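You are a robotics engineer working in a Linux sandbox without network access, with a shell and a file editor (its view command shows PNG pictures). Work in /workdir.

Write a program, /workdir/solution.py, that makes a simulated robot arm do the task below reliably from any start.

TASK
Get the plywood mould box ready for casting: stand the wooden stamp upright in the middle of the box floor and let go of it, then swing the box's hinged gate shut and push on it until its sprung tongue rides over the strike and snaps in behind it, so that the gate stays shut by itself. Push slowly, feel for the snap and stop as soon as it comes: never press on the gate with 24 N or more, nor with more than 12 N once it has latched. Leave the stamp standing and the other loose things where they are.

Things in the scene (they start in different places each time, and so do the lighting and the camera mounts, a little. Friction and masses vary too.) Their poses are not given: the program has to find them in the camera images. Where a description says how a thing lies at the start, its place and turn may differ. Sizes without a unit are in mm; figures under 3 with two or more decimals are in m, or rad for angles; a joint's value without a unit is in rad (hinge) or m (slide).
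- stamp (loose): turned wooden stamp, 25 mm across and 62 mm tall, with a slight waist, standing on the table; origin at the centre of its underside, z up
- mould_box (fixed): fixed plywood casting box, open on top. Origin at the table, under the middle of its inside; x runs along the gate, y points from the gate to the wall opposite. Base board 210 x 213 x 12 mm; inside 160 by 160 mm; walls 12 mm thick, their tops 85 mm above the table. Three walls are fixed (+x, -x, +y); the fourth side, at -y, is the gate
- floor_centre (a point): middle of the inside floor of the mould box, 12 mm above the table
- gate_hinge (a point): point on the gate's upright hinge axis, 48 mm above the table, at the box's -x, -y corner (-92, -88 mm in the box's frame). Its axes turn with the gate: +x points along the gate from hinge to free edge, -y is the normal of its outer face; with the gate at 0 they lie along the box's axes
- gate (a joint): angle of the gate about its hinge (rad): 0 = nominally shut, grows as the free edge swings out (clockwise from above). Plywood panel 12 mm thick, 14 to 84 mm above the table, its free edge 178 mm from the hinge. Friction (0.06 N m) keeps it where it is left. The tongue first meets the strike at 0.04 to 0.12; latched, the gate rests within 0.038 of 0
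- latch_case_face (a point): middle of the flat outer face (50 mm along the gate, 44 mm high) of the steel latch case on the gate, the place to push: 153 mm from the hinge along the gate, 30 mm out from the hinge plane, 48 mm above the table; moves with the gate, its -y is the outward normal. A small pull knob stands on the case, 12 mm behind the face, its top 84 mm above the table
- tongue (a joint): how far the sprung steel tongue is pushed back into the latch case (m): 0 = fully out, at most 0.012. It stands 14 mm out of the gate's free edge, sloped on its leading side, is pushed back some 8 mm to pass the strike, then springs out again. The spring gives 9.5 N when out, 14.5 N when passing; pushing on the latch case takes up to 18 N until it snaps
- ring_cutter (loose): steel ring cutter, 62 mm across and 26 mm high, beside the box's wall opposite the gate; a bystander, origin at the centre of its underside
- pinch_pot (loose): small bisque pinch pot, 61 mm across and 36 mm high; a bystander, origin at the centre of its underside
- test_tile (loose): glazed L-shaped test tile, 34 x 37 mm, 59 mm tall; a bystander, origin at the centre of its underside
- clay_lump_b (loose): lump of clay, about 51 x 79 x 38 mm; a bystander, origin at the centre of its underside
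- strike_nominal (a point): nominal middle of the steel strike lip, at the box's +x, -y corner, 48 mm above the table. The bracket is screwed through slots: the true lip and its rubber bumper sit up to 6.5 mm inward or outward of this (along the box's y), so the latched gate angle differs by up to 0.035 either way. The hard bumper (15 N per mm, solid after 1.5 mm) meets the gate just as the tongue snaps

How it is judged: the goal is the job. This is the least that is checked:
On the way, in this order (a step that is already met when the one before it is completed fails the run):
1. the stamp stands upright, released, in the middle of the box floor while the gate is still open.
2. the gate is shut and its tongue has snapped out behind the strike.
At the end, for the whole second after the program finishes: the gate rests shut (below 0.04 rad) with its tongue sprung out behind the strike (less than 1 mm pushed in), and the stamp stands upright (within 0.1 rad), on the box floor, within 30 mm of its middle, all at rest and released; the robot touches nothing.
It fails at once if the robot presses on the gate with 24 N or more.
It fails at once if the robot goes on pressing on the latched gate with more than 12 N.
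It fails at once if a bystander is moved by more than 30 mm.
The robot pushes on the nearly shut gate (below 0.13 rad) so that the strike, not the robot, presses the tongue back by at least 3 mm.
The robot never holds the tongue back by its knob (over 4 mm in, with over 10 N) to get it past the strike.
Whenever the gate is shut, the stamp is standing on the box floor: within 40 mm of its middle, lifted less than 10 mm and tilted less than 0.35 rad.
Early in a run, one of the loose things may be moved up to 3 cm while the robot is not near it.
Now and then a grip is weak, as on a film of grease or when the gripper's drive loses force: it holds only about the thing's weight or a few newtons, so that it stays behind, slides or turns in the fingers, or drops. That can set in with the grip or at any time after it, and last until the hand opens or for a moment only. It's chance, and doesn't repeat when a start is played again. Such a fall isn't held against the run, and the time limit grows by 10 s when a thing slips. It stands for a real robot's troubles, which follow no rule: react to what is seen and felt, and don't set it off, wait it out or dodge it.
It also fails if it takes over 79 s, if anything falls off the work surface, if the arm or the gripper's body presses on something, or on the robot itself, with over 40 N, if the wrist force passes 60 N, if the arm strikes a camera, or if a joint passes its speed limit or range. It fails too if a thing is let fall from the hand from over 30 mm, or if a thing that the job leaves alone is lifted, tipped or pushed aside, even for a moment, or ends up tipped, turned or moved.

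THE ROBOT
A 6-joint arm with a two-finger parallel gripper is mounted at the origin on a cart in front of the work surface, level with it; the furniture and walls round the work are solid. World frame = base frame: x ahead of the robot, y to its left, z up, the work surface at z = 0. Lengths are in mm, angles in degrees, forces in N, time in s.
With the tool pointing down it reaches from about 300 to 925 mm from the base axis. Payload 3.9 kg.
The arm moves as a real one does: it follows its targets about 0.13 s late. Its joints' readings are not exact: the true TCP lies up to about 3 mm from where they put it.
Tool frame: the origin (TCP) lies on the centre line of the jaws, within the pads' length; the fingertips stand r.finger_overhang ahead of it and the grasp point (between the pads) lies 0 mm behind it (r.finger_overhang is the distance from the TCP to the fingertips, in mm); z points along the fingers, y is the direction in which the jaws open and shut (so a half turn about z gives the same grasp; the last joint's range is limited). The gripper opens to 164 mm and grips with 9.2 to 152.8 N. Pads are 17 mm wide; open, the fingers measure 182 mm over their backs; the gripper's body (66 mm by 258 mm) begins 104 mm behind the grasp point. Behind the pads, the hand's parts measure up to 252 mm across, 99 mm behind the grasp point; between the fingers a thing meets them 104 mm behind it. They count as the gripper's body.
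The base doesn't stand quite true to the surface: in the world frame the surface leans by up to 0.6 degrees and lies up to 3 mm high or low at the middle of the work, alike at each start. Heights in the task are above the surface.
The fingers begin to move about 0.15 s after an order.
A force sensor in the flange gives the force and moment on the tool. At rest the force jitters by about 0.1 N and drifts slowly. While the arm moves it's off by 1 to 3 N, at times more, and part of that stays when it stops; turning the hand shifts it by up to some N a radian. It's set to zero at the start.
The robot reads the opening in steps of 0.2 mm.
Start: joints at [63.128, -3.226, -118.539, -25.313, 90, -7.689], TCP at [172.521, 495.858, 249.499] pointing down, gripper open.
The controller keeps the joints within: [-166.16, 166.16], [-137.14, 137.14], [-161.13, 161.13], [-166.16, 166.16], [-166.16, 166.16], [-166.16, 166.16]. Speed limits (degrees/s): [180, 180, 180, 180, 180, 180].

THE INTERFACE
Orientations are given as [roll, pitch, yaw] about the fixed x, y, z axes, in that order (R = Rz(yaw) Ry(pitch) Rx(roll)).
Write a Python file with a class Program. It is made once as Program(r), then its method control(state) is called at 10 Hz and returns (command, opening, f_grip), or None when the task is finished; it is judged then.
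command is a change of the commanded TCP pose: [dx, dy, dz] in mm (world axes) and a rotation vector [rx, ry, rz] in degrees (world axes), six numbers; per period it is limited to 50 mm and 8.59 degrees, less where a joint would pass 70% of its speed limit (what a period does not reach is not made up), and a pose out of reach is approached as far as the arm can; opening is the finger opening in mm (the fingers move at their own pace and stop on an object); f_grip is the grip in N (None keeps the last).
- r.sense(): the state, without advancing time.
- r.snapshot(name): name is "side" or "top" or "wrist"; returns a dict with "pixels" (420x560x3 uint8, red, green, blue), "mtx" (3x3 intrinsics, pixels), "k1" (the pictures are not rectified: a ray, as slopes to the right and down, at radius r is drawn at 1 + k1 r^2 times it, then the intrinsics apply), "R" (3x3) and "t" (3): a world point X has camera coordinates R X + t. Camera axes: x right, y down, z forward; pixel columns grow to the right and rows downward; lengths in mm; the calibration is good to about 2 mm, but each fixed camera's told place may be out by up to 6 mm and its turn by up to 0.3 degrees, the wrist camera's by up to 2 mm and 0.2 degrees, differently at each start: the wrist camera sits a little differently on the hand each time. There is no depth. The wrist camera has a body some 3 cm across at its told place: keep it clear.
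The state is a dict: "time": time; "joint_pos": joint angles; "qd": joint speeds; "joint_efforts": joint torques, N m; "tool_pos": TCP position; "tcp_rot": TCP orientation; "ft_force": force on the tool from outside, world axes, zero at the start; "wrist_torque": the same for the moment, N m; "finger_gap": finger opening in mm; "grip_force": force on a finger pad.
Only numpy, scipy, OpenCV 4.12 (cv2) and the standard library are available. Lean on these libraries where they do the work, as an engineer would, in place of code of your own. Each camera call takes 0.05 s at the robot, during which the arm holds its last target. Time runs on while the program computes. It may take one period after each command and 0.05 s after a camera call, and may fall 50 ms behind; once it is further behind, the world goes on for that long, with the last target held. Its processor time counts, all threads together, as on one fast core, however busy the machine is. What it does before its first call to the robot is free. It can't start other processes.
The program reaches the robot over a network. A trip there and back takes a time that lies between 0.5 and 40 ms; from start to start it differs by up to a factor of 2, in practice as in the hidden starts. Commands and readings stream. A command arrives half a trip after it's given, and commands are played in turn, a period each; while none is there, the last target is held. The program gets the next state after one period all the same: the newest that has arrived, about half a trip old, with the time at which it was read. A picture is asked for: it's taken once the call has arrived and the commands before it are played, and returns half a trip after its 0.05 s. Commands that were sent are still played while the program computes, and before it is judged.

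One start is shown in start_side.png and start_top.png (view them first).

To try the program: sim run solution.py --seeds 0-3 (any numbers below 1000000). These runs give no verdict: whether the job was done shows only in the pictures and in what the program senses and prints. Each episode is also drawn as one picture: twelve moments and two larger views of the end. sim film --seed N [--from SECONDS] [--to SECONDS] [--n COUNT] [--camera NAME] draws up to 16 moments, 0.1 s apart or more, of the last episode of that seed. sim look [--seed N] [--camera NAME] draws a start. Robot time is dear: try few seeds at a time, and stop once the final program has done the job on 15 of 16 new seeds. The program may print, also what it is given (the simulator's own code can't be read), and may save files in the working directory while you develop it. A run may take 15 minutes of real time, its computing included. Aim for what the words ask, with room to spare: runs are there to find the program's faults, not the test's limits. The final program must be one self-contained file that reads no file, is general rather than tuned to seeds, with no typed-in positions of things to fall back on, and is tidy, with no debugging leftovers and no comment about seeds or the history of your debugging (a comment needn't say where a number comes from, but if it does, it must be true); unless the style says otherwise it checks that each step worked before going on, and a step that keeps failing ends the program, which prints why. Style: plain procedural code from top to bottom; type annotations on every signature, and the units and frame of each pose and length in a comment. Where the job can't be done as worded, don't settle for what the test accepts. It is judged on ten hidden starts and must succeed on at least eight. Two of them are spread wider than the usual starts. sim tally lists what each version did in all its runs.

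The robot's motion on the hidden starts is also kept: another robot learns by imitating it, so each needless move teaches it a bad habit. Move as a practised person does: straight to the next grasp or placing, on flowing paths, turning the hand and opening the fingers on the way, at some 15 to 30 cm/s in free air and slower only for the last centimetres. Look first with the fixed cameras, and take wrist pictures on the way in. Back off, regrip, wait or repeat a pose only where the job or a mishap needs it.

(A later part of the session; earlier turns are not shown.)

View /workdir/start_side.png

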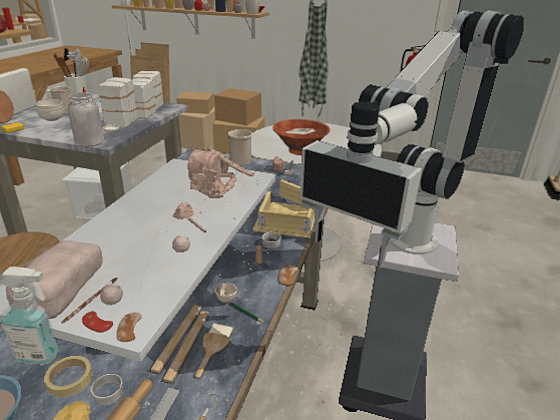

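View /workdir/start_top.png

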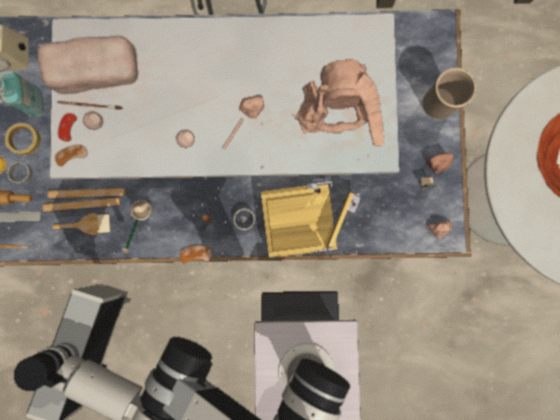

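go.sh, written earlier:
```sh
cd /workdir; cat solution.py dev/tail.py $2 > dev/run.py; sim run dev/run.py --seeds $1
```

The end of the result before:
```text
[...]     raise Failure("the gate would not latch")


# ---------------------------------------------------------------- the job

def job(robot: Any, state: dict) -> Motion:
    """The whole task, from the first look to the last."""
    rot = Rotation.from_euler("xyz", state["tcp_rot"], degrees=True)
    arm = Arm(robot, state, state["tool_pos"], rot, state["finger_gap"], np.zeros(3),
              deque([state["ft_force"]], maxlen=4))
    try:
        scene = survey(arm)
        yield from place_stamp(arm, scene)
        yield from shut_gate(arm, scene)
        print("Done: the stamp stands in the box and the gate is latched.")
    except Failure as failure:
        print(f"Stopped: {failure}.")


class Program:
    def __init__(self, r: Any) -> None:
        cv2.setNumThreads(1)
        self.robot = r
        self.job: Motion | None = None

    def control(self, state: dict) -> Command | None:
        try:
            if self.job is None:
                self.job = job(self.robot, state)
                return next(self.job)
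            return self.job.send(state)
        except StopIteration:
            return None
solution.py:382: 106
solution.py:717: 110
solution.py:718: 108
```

```bash
cd /workdir; sed -n 330,570p solution.py; wc -l solution.py
```

```text

    fitted = guess
    for scale in (12.0, 3.0, 1.0):      # px: first draw the model in, then disregard stray points
        fitted = fitted + spread * least_squares(misfit, np.zeros(len(guess)), args=(fitted,),
                                                 loss="cauchy", f_scale=scale, ftol=3e-3, max_nfev=8).x
    return fitted


def refine_box(picture: Picture, split_hue: float, box: Array) -> Array:
    """The box pose and gate angle that fit this picture best, starting from box."""
    mask = plywood_mask(picture, split_hue)
    outline = np.vstack([np.empty((0, 2)), *contours(mask)])
    near = np.abs(distance_outside(silhouette(picture, box_solids(box)), outline)) < 30      # px
    return fit_outline(picture, outline[near], box_solids, box, np.array([8.0, 8.0, 0.03, 0.05]))


def find_box(top: Picture) -> tuple[Array, float]:
    """The box pose with its gate angle, and the hue that parts plywood from stamp."""
    best, found = 0.0, None
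    for outline in contours(opened(plywood_mask(top, SPLIT_HUE - 4), 15)):
        ground = unproject(top, outline, FLOOR_Z)[:, :2].astype(np.float32)
        centre, sides, degrees = cv2.minAreaRect(ground)
        if not 170 < min(sides) <= max(sides) < 260:
            continue
        patch = cv2.fillPoly(np.zeros(top.hue.shape, np.uint8), [outline], 1)
        split_hue = min((float(np.median(top.hue[patch > 0])) + STAMP_HUE) / 2, SPLIT_HUE)
        mask = plywood_mask(top, split_hue)
        for yaw in np.radians(degrees) + np.pi / 2 * np.arange(-2, 2):
            origin = centre - (spin(yaw) @ BASE_BOARD.mean(axis=0))[:2]
            angles = np.arange(0.2, 1.7, 0.04)
            along = np.linspace([60, 0, 80], [175, 0, 80], 12)      # mm, gate frame
            guess = np.r_[origin, yaw, 0.0]
            lines = np.array([project(top, from_gate(guess, a, along)) for a in angles], np.float32)
            beside = cv2.GaussianBlur((mask & ~patch).astype(np.float32), (0, 0), 1.5)
            guess[3] = angles[cv2.remap(beside, lines, None, cv2.INTER_LINEAR).sum(axis=1).argmax()]
            score = match(top, mask, box_solids(guess))
            if score > best:
                best, found = score, (guess, split_hue)
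    if best < MIN_MATCH:
        raise Failure("the mould box is not to be seen")
    return refine_box(top, found[1], found[0]), found[1]


def shut_gate_angle(picture: Picture, scene: Scene) -> float | None:
    """The angle of the nearly shut gate: where its plywood top borders the steel latch case."""
    mask = plywood_mask(picture, scene.split_hue).astype(np.float32)
    along = np.linspace(134, 172, 8)        # mm, gate frame x
    panel = np.array([(x, y, 84) for x in along for y in np.arange(-5.5, 0)])       # mm, gate frame
    case = panel - [0, 6, 0]
    angles = np.arange(-0.12, 0.3, 0.004)

    def yellow(points: Array) -> Array:
        pixels = np.array([project(picture, from_gate(scene.box, a, points)) for a in angles], np.float32)
        return cv2.remap(mask, pixels, None, cv2.INTER_LINEAR).mean(axis=1)

    # The base board's edge looks alike, but lies further out; the first border is the gate's.
    border = yellow(panel) - yellow(case)
    peaks = find_peaks(border, height=0.6)[0]
    return float(angles[peaks[0]]) if len(peaks) else None


def fit_stamp(picture: Picture, outline: Array, guess: Stamp) -> Stamp:
    """The stamp, standing or lying as guessed, fitted to an outline (px)."""
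    lies = guess.heading is not None

    def posed(values: Array) -> Stamp:
        return Stamp(at_height(values, guess.middle[2]), values[2] if lies else None)

    start = np.array([*guess.middle[:2], guess.heading] if lies else guess.middle[:2])
    return posed(fit_outline(picture, outline, lambda values: stamp_solids(posed(values)),
                             start, np.array([20.0, 20.0, 0.5])[:len(start)]))


def stamp_guesses(picture: Picture, box: Array, outline: Array) -> list[Stamp]:
    """A standing and two lying stamps for an outline (px), or none if its size is wrong."""
    ground = unproject(picture, outline, STAMP_MIDDLE)
    (x, y), sides, degrees = cv2.minAreaRect(ground[:, :2].astype(np.float32))
    if not (12 < min(sides) < 38 and max(sides) < 90):
        return []
    centre = np.array([x, y, STAMP_MIDDLE])
    under = support_z(box, centre)
    pixel = project(picture, centre[None])
    heading = np.radians(degrees + (90 if sides[1] > sides[0] else 0))
    lying = unproject(picture, pixel, under + LYING_Z)[0]
    return [Stamp(unproject(picture, pixel, under + STAMP_MIDDLE)[0], None),
            Stamp(lying, heading), Stamp(lying, heading + np.pi)]


def find_stamp(picture: Picture, scene: Scene, reach: float) -> Stamp | None:
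    """The stamp in a picture from above, within reach (mm) of where it was last known."""
    best, found = MIN_MATCH, None
    # Glare tints the stamp's shaded side, so other colour limits are tried if the fit is poor.
    for least_red, more_hue in ((0.11, 0), (0.08, 8), (0.05, 16), (0.13, -5)):
        mask = stamp_mask(picture, least_red, scene.split_hue + more_hue)
        for outline in contours(mask):
            for guess in stamp_guesses(picture, scene.box, outline):
                if (apart(guess.middle, scene.stamp.middle) < reach
                        and match(picture, mask, stamp_solids(guess)) > best - 0.2):
                    stamp = fit_stamp(picture, outline, guess)
                    score = match(picture, mask, stamp_solids(stamp))
                    if score > best:
                        best, found = score, stamp
        if best > GOOD_MATCH:
            break
    return found


def survey(arm: Arm) -> Scene:
    """Find the box and the standing stamp with the fixed cameras."""
    shots = [arm.robot.snapshot(camera) for camera in ("top", "side")]
    grey = np.median(colour_plane(shots[0]["pixels"])[::4, ::4], axis=(0, 1))
    top, side = [to_picture(shot, grey, len(shot["pixels"])) for shot in shots]
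    box, split_hue = find_box(top)
    # On the open bench nothing reddish borders the stamp.
    top_mask, side_mask = top.red > 0.1, side.red > 0.1
    best, stamp = 0.0, None
    for outline in contours(opened(top_mask, 5)):
        for guess in stamp_guesses(top, box, outline)[:1]:
            # The two cameras may disagree by several mm.
            shifted = [Stamp(guess.middle + [dx, dy, 0], None)
                       for dx, dy in product((-16, -8, 0, 8, 16), (-15, 0, 15))]
            score = match(top, top_mask, stamp_solids(guess))
            if score > 0.4:
                score *= max(match(side, side_mask, stamp_solids(s)) for s in shifted)
                if score > best:
                    best, stamp = score, guess
    if best < 0.2:
        raise Failure("the stamp is not to be seen")
    outward = at_height(stamp.middle, 0) - at_height(box, 0)
    clearing = at_height(box, 0) + outward * min(1.0, 300 / np.linalg.norm(outward))
    return Scene(grey, split_hue, box, stamp, (arm.pos, arm.rot), clearing)


# ---------------------------------------------------------------- moving

def step(arm: Arm, pos: Array, rot: Rotation) -> Motion:
    """Command this TCP pose (mm, world) for one period."""
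    change = np.r_[pos - arm.pos, (rot * arm.rot.inv()).as_rotvec(degrees=True)]
    arm.pos, arm.rot, arm.velocity = pos, rot, change[:3] / PERIOD
    arm.state = yield change, arm.opening, GRIP
    arm.forces.append(arm.state["ft_force"])


def hold(arm: Arm, seconds: float, until: Callable[[], bool] = lambda: False) -> Motion:
    """Keep the pose for this long, or until the condition is met."""
    for _ in range(round(seconds / PERIOD)):
        if until():
            return
        yield from step(arm, arm.pos, arm.rot)


def plan(arm: Arm, route: list[Via], rot: Rotation, end_speed: float) -> list[Pose]:
    """One pose per period along a spline that carries on from the arm's present motion."""
    speed = np.linalg.norm(arm.velocity)
    start = [(arm.pos, max(speed, route[0][1]))]
    if speed > 20:
        lead = min(0.15, 0.4 * np.linalg.norm(route[0][0] - arm.pos) / speed)     # s
        start.append((arm.pos + lead * arm.velocity, start[0][1]))
    controls = np.array([[*point, top] for point, top in start + route])
    degree = min(2, len(controls) - 1)
    knots = np.r_[[0] * degree, np.linspace(0, 1, len(controls) - degree + 1), [1] * degree]
    samples = BSpline(knots, controls, degree)(np.linspace(0, 1, 240))
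    points, top_speed = samples[:, :3], samples[:, 3]
    length = np.r_[0, np.cumsum(np.linalg.norm(np.diff(points, axis=0), axis=1) + 1e-6)]
    tangents = np.gradient(points, length, axis=0)
    curvature = np.linalg.norm(np.gradient(tangents, length, axis=0), axis=1)

    squared = np.minimum(top_speed ** 2, ACCELERATION / (curvature + 1e-9))
    squared[[0, -1]] = speed ** 2, end_speed ** 2
    gain, loss = 2 * ACCELERATION * length, 2 * BRAKING * length
    squared = np.minimum(np.minimum.accumulate(squared - gain) + gain,
                         np.minimum.accumulate((squared + loss)[::-1])[::-1] - loss)
    speeds = np.sqrt(np.maximum(squared, 1e-6))
    times = np.r_[0, np.cumsum(2 * np.diff(length) / (speeds[1:] + speeds[:-1]))]

    turn = (rot * arm.rot.inv()).as_rotvec()
    turning = 0.8 * times[-1]       # s: the hand has turned before it arrives
    needed = np.linalg.norm(turn) / TURN_RATE
    if needed > turning:
        times, turning = times * needed / turning, needed
    ticks = np.arange(PERIOD, times[-1] + PERIOD, PERIOD)
    positions = np.column_stack([np.interp(ticks, times, axis) for axis in points.T])
    share = (1 - np.cos(np.pi * np.minimum(ticks / turning, 1))) / 2
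    return list(zip(positions, Rotation.from_rotvec(np.outer(share, turn)) * arm.rot))


def force_rise(arm: Arm) -> float:
    """How much the force (N) on the tool has grown in the last 0.3 s."""
    return float(np.linalg.norm(arm.forces[-1]) - np.linalg.norm(arm.forces[0]))


def move(arm: Arm, route: list[Via], rot: Rotation, end_speed: float = 0.0,
         until: Callable[[], bool] = lambda: False) -> Motion:
    """Follow the route, turning to rot (world); return whether the condition cut it short."""
    for pos, turn in plan(arm, route, rot, end_speed):
        yield from step(arm, pos, turn)
        if until():
            return True
        if force_rise(arm) > BUMP and arm.velocity @ (arm.forces[-1] - arm.forces[0]) < 0:
            yield from step(arm, arm.state["tool_pos"], arm.rot)
            raise Failure("the hand ran into something")
    return False


def fast(*points: Array) -> list[Via]:
    """A route at cruising speed by these control points (mm, world)."""
    return [(point, CRUISE) for point in points]


def dropped(arm: Arm) -> bool:
    """Whether the fingers have closed on nothing."""
    return arm.state["finger_gap"] < EMPTY_GAP


def pushed_up(arm: Arm) -> bool:
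    """Whether the sinking hand has just landed on something."""
    return arm.forces[-1][2] - arm.forces[0][2] > LANDING_FORCE


def stop_sinking(arm: Arm, lift: float) -> Motion:
    """Take the target, which runs ahead of the arm, back to lift (mm) above the TCP."""
    yield from step(arm, at_height(arm.pos, arm.state["tool_pos"][2] + lift), arm.rot)
    arm.velocity = np.zeros(3)


def touch_down(arm: Arm, above: list[Via], goal: Array, rot: Rotation, depth: float = 7.0) -> Motion:
    """Come in by the route above and sink until contact is felt, at most depth (mm) below
    goal (mm, world). Losing the stamp on the way ends the descent at once."""
    if (yield from move(arm, above + [(goal + 5 * UP, 60.0)], rot, TOUCH_SPEED,
                        lambda: dropped(arm) or pushed_up(arm))):
        yield from stop_sinking(arm, 3.0)
        yield from hold(arm, 0.3, lambda: dropped(arm))
    free = arm.state["ft_force"][2]     # N, world z
    while (arm.pos[2] > goal[2] - depth and arm.state["ft_force"][2] - free < TOUCH_FORCE
           and not dropped(arm)):
        yield from step(arm, arm.pos - TOUCH_SPEED * PERIOD * UP, rot)
    if not dropped(arm):
        yield from stop_sinking(arm, 0.2)


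def close_on_stamp(arm: Arm) -> Motion:
888 solution.py
```

```bash
cd /workdir; PYTHONPATH=dev python3 - <<'E'
from ed import *
between('def close_on_stamp','# ---------------------------------------------------------------- the stamp','''def let_go(arm: Arm) -> Motion:
    """Open the fingers until they are off the stamp."""
    gap = arm.state["finger_gap"]       # mm
    arm.opening = gap + 22
    yield from hold(arm, 1.0, lambda: arm.state["finger_gap"] > gap + 4)


def close_on_stamp(arm: Arm) -> Motion:
    """Close the fingers, anew if the grip is feeble; return whether they hold the stamp firmly."""
    def firm() -> bool:
        return arm.state["grip_force"] > 0.7 * GRIP

    for _ in range(3):
        arm.opening = HOLD_OPENING
        yield from hold(arm, 0.8, lambda: firm() or dropped(arm))
        if firm() or dropped(arm):
            return not dropped(arm)
        yield from let_go(arm)
    return False


''')
rep("130.0)], goal, rot)","130.0)], goal, rot,\n                          depth=slid + 7)")
between('def roomiest_yaw','def pick_up','')
rep('''    yaw = roomiest_yaw(scene, yaws, OPENING)
''','''    yaw = next((y for y in yaws if fingers_fit(scene.box, scene.stamp.middle, y, OPENING)), None)
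''')
between('def finger_room','# ---------------------------------------------------------------- seeing','''def fingers_fit(box: Array, point: Array, yaw: float, opening: float) -> bool:
    """Whether fingers open this far (mm), at a world point (mm) and yaw, clear walls and gate."""
    back = opening / 2 + 9      # mm, tool y of a finger's back
    footprint = np.array(list(product((-12, 0, 12), np.linspace(-back, back, 11), [0])))    # mm, tool
    uprights = [hull(solid[:, :2]) for solid in box_solids(box)[1:]]
    return bool(distance_outside(uprights, (footprint @ spin(yaw).T + point)[:, :2]).min() > 2)


''')
between("    for askew, opening in","            break\n    else:",'''    grips = ((0.0, NARROW_OPENING), (np.pi / 2, LONG_OPENING), (0.5, OPENING), (-0.5, OPENING))
    for askew, opening in grips:
        yaw = half_turned(scene.stamp.heading + askew, line - 1.0)
        if fingers_fit(scene.box, scene.stamp.middle, yaw, opening):
''')
between("            # The two cameras may disagree","    outward =",'''            from_above = match(top, top_mask, stamp_solids(guess))
            if from_above < 0.4 or np.linalg.norm(guess.middle[:2]) > REACH:
                continue
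            # The two cameras may disagree by these shifts (mm, world).
            shifted = [Stamp(guess.middle + [dx, dy, 0], None)
                       for dx, dy in product((-16, -8, 0, 8, 16), (-15, 0, 15))]
            score = from_above ** 2 * max(match(side, side_mask, stamp_solids(s)) for s in shifted)
            if score > best:
                best, stamp = score, guess
    if best < 0.15:
        raise Failure("the stamp is not to be seen")
''')
rep("CRUISE = 280.0 ","REACH = 925.0               # mm from the base axis\nCRUISE = 280.0 ")
rep('''        pixels = np.array([project(picture, from_gate(scene.box, a, points)) for a in angles], np.float32)
        return cv2.remap(mask, pixels, None''','''        pixels = [project(picture, from_gate(scene.box, a, points)) for a in angles]
        return cv2.remap(mask, np.array(pixels, np.float32), None''')
rep('''        fitted = fitted + spread * least_squares(misfit, np.zeros(len(guess)), args=(fitted,),
                                                 loss="cauchy", f_scale=scale, ftol=3e-3, max_nfev=8).x
''','''        result = least_squares(misfit, np.zeros(len(guess)), args=(fitted,), loss="cauchy",
                               f_scale=scale, ftol=3e-3, max_nfev=8)
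        fitted = fitted + result.x * spread
''')
rep('''    """The model parameters, near the guess, whose silhouette runs along the outline (px)."""''','''    """The model parameters whose silhouette runs along the outline (px).

    The spread, in the parameters' own units, is how far each may be expected to lie from the guess.
    """''')
# units and frames of local poses and lengths
W="mm, world"
notes={
"ground = unproject(top, outline, FLOOR_Z)[:, :2].astype(np.float32)":W,
"origin = centre - (spin(yaw) @ BASE_BOARD.mean(axis=0))[:2]":W,
"case = panel - [0, 6, 0]":"mm, gate frame",
"ground = unproject(picture, outline, STAMP_MIDDLE)":W,
"centre = np.array([x, y, STAMP_MIDDLE])":W,
"under = support_z(box, centre)":"mm, world z",
"lying = unproject(picture, pixel, under + LYING_Z)[0]":W,
"local = to_box(box, point)[:2]":"mm, box frame",
'local = points @ camera["R"].T + camera["t"]':"mm, camera frame",
'eye = -camera["R"].T @ camera["t"]':W,
"outward = at_height(stamp.middle, 0) - at_height(box, 0)":W,
"clearing = at_height(box, 0) + outward * min(1.0, 300 / np.linalg.norm(outward))":W,
"points, top_speed = samples[:, :3], samples[:, 3]":"mm, world; mm/s",
"return scene.stamp.middle + (GRASP_HEIGHT - STAMP_MIDDLE) * UP":W,
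"behind = at_height(grasp(), 190) - 12 * level(yaw)":W,
"expected = grasp()":W,
"over = at_height(scene.box, TRAVEL_Z)":W,
"lift = at_height(arm.pos, TRAVEL_Z)":W,
"goal = at_height(scene.box, FLOOR_Z + GRASP_HEIGHT + slid)":W,
"hover = at_height(scene.stamp.middle, TRAVEL_Z) - 30 * level(yaw)":W,
"goal = scene.stamp.middle + (tip + 5 - LYING_Z) * UP":W,
"under = support_z(scene.box, scene.stamp.middle)":"mm, world z",
"goal = at_height(scene.clearing, arm.pos[2] - under)":W,
"goal = at_height(arm.pos, STAMP_MIDDLE)":W,
"jaw_axis = level(heading + np.pi / 2)":"world, as are the two orientations below",
"outside = from_gate(box, box[3] + 0.17, PUSH_POINT)":W,
"over = at_height(outside, OVER_GATE_Z)":W,
"inward = at_height(box, OVER_GATE_Z) - over":W,
"normal = level(box[2] + np.pi / 2)":"world: the direction of the push",
"advance = from_gate(box, angle - turn, PUSH_POINT) - from_gate(box, angle, PUSH_POINT)":W,
"give = SIDE_GIVE * (across - np.clip(across, -1, 1))":W,
"clear = arm.pos + 15 * back":W,
}
for k,v in notes.items(): rep(" "+k+"\n"," "+k+"    # "+v+"\n")
rep('''    squared = np.minimum(top_speed''','''    # The highest speed at each sample that the bends, speeding up and braking allow.
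    squared = np.minimum(top_speed''')
rep('''    high = fast(at_height(arm.pos, OVER_GATE_Z))
    yield from move(arm, high, arm.rot,''','''    yield from move(arm, fast(at_height(arm.pos, OVER_GATE_Z)), arm.rot,''')
rep("Frames:\n","Points and lengths written into the moves are mm in the world frame.\nFrames:\n")
save()
E
awk 'length>106{print FNR": "length}' solution.py; python3 -m pyflakes solution.py 2>&1 | head
python3 - <<'E'
import sys;sys.path[:0]=['dev','.']
from off import *
r=[S.survey(arm(d)).stamp.middle[:2] for d in pickle.load(open('data/looks.pkl','rb'))];print(np.min(r,0),np.max(r,0))
E
mv data/r* old/; bash dev/go.sh 17 dev/hE.py; bash dev/go.sh 14 ; bash dev/go.sh 19-22; python3 dev/summ.py data/r*
```

```text
835: 109
[389.66 260.78] [570.05 481.74]
seed 17: ran (48.31 s)
  peaks (forces smoothed over 0.04 s; joint_speed as a share of its limit): {'wrist_N': 15.73, 'joint_speed': 0.48}
  printed:
      box [460.063, -82.508, -0.076, 0.486]
      survey stamp [559.7 363.8  30. ] split 48
      t=1.9 stamp (array([565.6, 361.7,  30. ]), None, 0.88, 'from box 456.6')
      t=2.3 stamp (array([565.1, 362.1,  30. ]), None, 0.88, 'from box 456.9')
      box [467.085, -83.109, -0.072, 0.486]
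    The stamp slipped out of the fingers; looking for it again.
      t=7.1 stamp (array([422. , -97.6,  23.2]), np.float64(3.516342362171379), 0.95, 'from box 47.4')
      t=7.4 stamp (array([422.2, -97.9,  23.2]), np.float64(3.5158259017709264), 0.96, 'from box 47.3')
      t=18.4 stamp (array([531.4, 210.6,  11.2]), np.float64(4.511278062336639), 0.91, 'from box 300.7')
      t=18.7 stamp (array([529.1, 211.1,  11.2]), np.float64(4.518679701008683), 0.92, 'from box 300.7')
      t=19.0 stamp (array([531.6, 210.5,  11.2]), np.float64(4.511017847398554), 0.92, 'from box 300.6')
      t=19.2 stamp (array([528.8, 211.2,  11.2]), np.float64(4.51482261516806), 0.91, 'from box 300.7')
      t=19.5 stamp (array([531. , 210.6,  11.2]), np.float64(4.504928511666995), 0.91, 'from box 300.6')
      t=19.8 stamp (array([529.3, 211.2,  11.2]), np.float64(4.519329446342299), 0.92, 'from box 300.8')
      t=30.8 stamp (array([529.6, 206.1,  30. ]), None, 0.91, 'from box 295.9')
      t=31.1 stamp (array([529.6, 206.2,  30. ]), None, 0.91, 'from box 295.9')
      t=31.6 stamp (array([529.4, 205.8,  30. ]), None, 0.9, 'from box 295.6')
    The stamp slipped out of the fingers; looking for it again.
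      t=33.9 stamp (array([529.4, 207.4,  30. ]), None, 0.92, 'from box 297.1')
      t=34.2 stamp (array([529.2, 207.4,  30. ]), None, 0.92, 'from box 297.1')
      t=34.6 stamp (array([529.4, 206.9,  30. ]), None, 0.9, 'from box 296.7')
      box [467.184, -83.023, -0.07, 0.486]
      t=40.3 stamp (array([466.6, -83.2,  42. ]), None, 0.93, 'from box 0.6')
      gate 0.008000000000000118
      t=46.9 stamp (array([466.5, -80. ,  42. ]), None, 0.95, 'from box 3.1')
    Done: the stamp stands in the box and the gate is latched.
    /workdir/data/r27654_4659.pkl
seed 17 drawn, picture: /workdir/pics/film_26_17.png
1 run
seed 14: ran (17.19 s, 0.05 s of it while the program computed)
  peaks (forces smoothed over 0.04 s; joint_speed as a share of its limit): {'wrist_N': 16.96, 'joint_speed': 0.31}
  printed:
      box [481.967, 73.389, 0.198, 0.923]
      survey stamp [473.2 312.7  30. ] split 52
      t=1.8 stamp (array([478.1, 306. ,  30. ]), None, 0.94, 'from box 232.6')
      t=2.1 stamp (array([477.9, 306. ,  30. ]), None, 0.95, 'from box 232.7')
      box [487.058, 66.777, 0.195, 0.923]
      t=7.5 stamp (array([487.2,  66.7,  42. ]), None, 0.94, 'from box 0.2')
      gate -0.02399999999999991
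      t=15.8 stamp (array([485.9,  68.9,  42. ]), None, 0.95, 'from box 2.4')
    Done: the stamp stands in the box and the gate is latched.
    /workdir/data/r27697_4689.pkl
seed 14 drawn, picture: /workdir/pics/film_27_14.png
1 run
seed 19: ran (16.81 s, 0.06 s of it while the program computed)
  peaks (forces smoothed over 0.04 s; joint_speed as a share of its limit): {'wrist_N': 16.29, 'joint_speed': 0.27}
  printed:
      box [467.941, 78.019, -0.219, 0.645]
      survey stamp [504.3 320.   30. ] split 53
      t=1.9 stamp (array([503.4, 313. ,  30. ]), None, 0.93, 'from box 237.6')
      t=2.2 stamp (array([501.9, 314.1,  30. ]), None, 0.97, 'from box 238.5')
      box [465.357, 70.336, -0.227, 0.645]
      t=7.6 stamp (array([464.5,  67.8,  42. ]), None, 0.89, 'from box 2.6')
      gate -0.02399999999999991
      t=15.4 stamp (array([465.2,  72.3,  42. ]), None, 0.95, 'from box 2.0')
    Done: the stamp stands in the box and the gate is latched.
    /workdir/data/r27746_4713.pkl
seed 20: ran (20.5 s)
  peaks (forces smoothed over 0.04 s; joint_speed as a share of its limit): {'wrist_N': 16.18, 'joint_speed': 0.27}
  printed:
      box [460.749, -22.374, 0.099, 0.514]
      survey stamp [523.4 334.9  30. ] split 53
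      t=1.8 stamp (array([526.6, 340.4,  30. ]), None, 0.92, 'from box 368.7')
      t=2.3 stamp (array([524.9, 317.3,  30. ]), None, 0.93, 'from box 345.7')
      t=2.9 stamp (array([525.2, 317. ,  30. ]), None, 0.93, 'from box 345.4')
    The stamp slipped out of the fingers; looking for it again.
      t=5.3 stamp (array([524.4, 316.7,  30. ]), None, 0.95, 'from box 345.0')
      t=5.6 stamp (array([524.3, 316.6,  30. ]), None, 0.94, 'from box 344.9')
      t=6.0 stamp (array([524.4, 316.5,  30. ]), None, 0.93, 'from box 344.8')
      box [464.228, -15.71, 0.094, 0.514]
      t=11.7 stamp (array([463.9, -15.8,  42. ]), None, 0.94, 'from box 0.3')
      gate -0.019999999999999907
      t=19.1 stamp (array([462.7, -13.6,  42. ]), None, 0.95, 'from box 2.7')
    Done: the stamp stands in the box and the gate is latched.
    /workdir/data/r27767_4714.pkl
seed 21: ran (17.72 s, 0.07 s of it while the program computed)
  peaks (forces smoothed over 0.04 s; joint_speed as a share of its limit): {'wrist_N': 17.12, 'joint_speed': 0.28}
  printed:
      box [482.336, 35.701, -0.219, 0.938]
      survey stamp [451.3 353.7  30. ] split 53
      t=1.6 stamp (array([447.7, 345.4,  30. ]), None, 0.95, 'from box 311.7')
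      t=2.1 stamp (array([447. , 345.7,  30. ]), None, 0.95, 'from box 312.0')
      box [479.991, 30.306, -0.21, 0.938]
      t=8.1 stamp (array([480.6,  30.2,  42. ]), None, 0.89, 'from box 0.6')
      gate -0.03599999999999992
      t=16.4 stamp (array([480.4,  32.3,  42. ]), None, 0.95, 'from box 2.0')
    Done: the stamp stands in the box and the gate is latched.
    /workdir/data/r27748_4715.pkl
seed 22: ran (16.78 s, 0.05 s of it while the program computed)
  peaks (forces smoothed over 0.04 s; joint_speed as a share of its limit): {'wrist_N': 15.83, 'joint_speed': 0.26}
  printed:
      box [451.605, -24.161, 0.015, 0.467]
      survey stamp [552.2 288.1  30. ] split 53
      t=2.1 stamp (array([554.7, 288.7,  30. ]), None, 0.89, 'from box 329.4')
      t=2.4 stamp (array([554.4, 288.7,  30. ]), None, 0.92, 'from box 329.3')
      box [458.587, -21.077, 0.012, 0.467]
      t=8.1 stamp (array([458.8, -20.8,  42. ]), None, 0.87, 'from box 0.4')
      gate -0.019999999999999907
      t=15.4 stamp (array([458.2, -18.9,  42. ]), None, 0.89, 'from box 2.2')
    Done: the stamp stands in the box and the gate is latched.
    /workdir/data/r27744_4717.pkl
seed 19 drawn, picture: /workdir/pics/film_31_19.png
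seed 20 drawn, picture: /workdir/pics/film_31_20.png
seed 21 drawn, picture: /workdir/pics/film_31_21.png
seed 22 drawn, picture: /workdir/pics/film_31_22.png
4 run
r27654_4659.pkl touch 15.4N gap 21.3..18.0 free 0.7s peak 16.0 after [1.5 8.3 9.5 0.4 0.5] jump 4.0
r27697_4689.pkl touch 10.1N gap 21.7..21.7 free 1.1s peak 17.2 after [0.8 8.7 9.2 1.3 0.9] jump 4.2
r27744_4717.pkl touch 7.5N gap 21.7..21.7 free 1.0s peak 16.3 after [5.9 8.3 0.2 1.2] jump 3.0
r27746_4713.pkl touch 11.6N gap 21.3..21.3 free 1.0s peak 16.4 after [1.4 6.6 6.  0.9 0.6] jump 4.1
r27748_4715.pkl touch 9.1N gap 21.5..21.5 free 1.1s peak 17.5 after [5.9 6.4 0.2 1. ] jump 4.0
r27767_4714.pkl touch 8.3N gap 21.5..18.2 free 1.0s peak 16.3 after [1.1 7.5 7.8 0.6 1. ] jump 4.2
```

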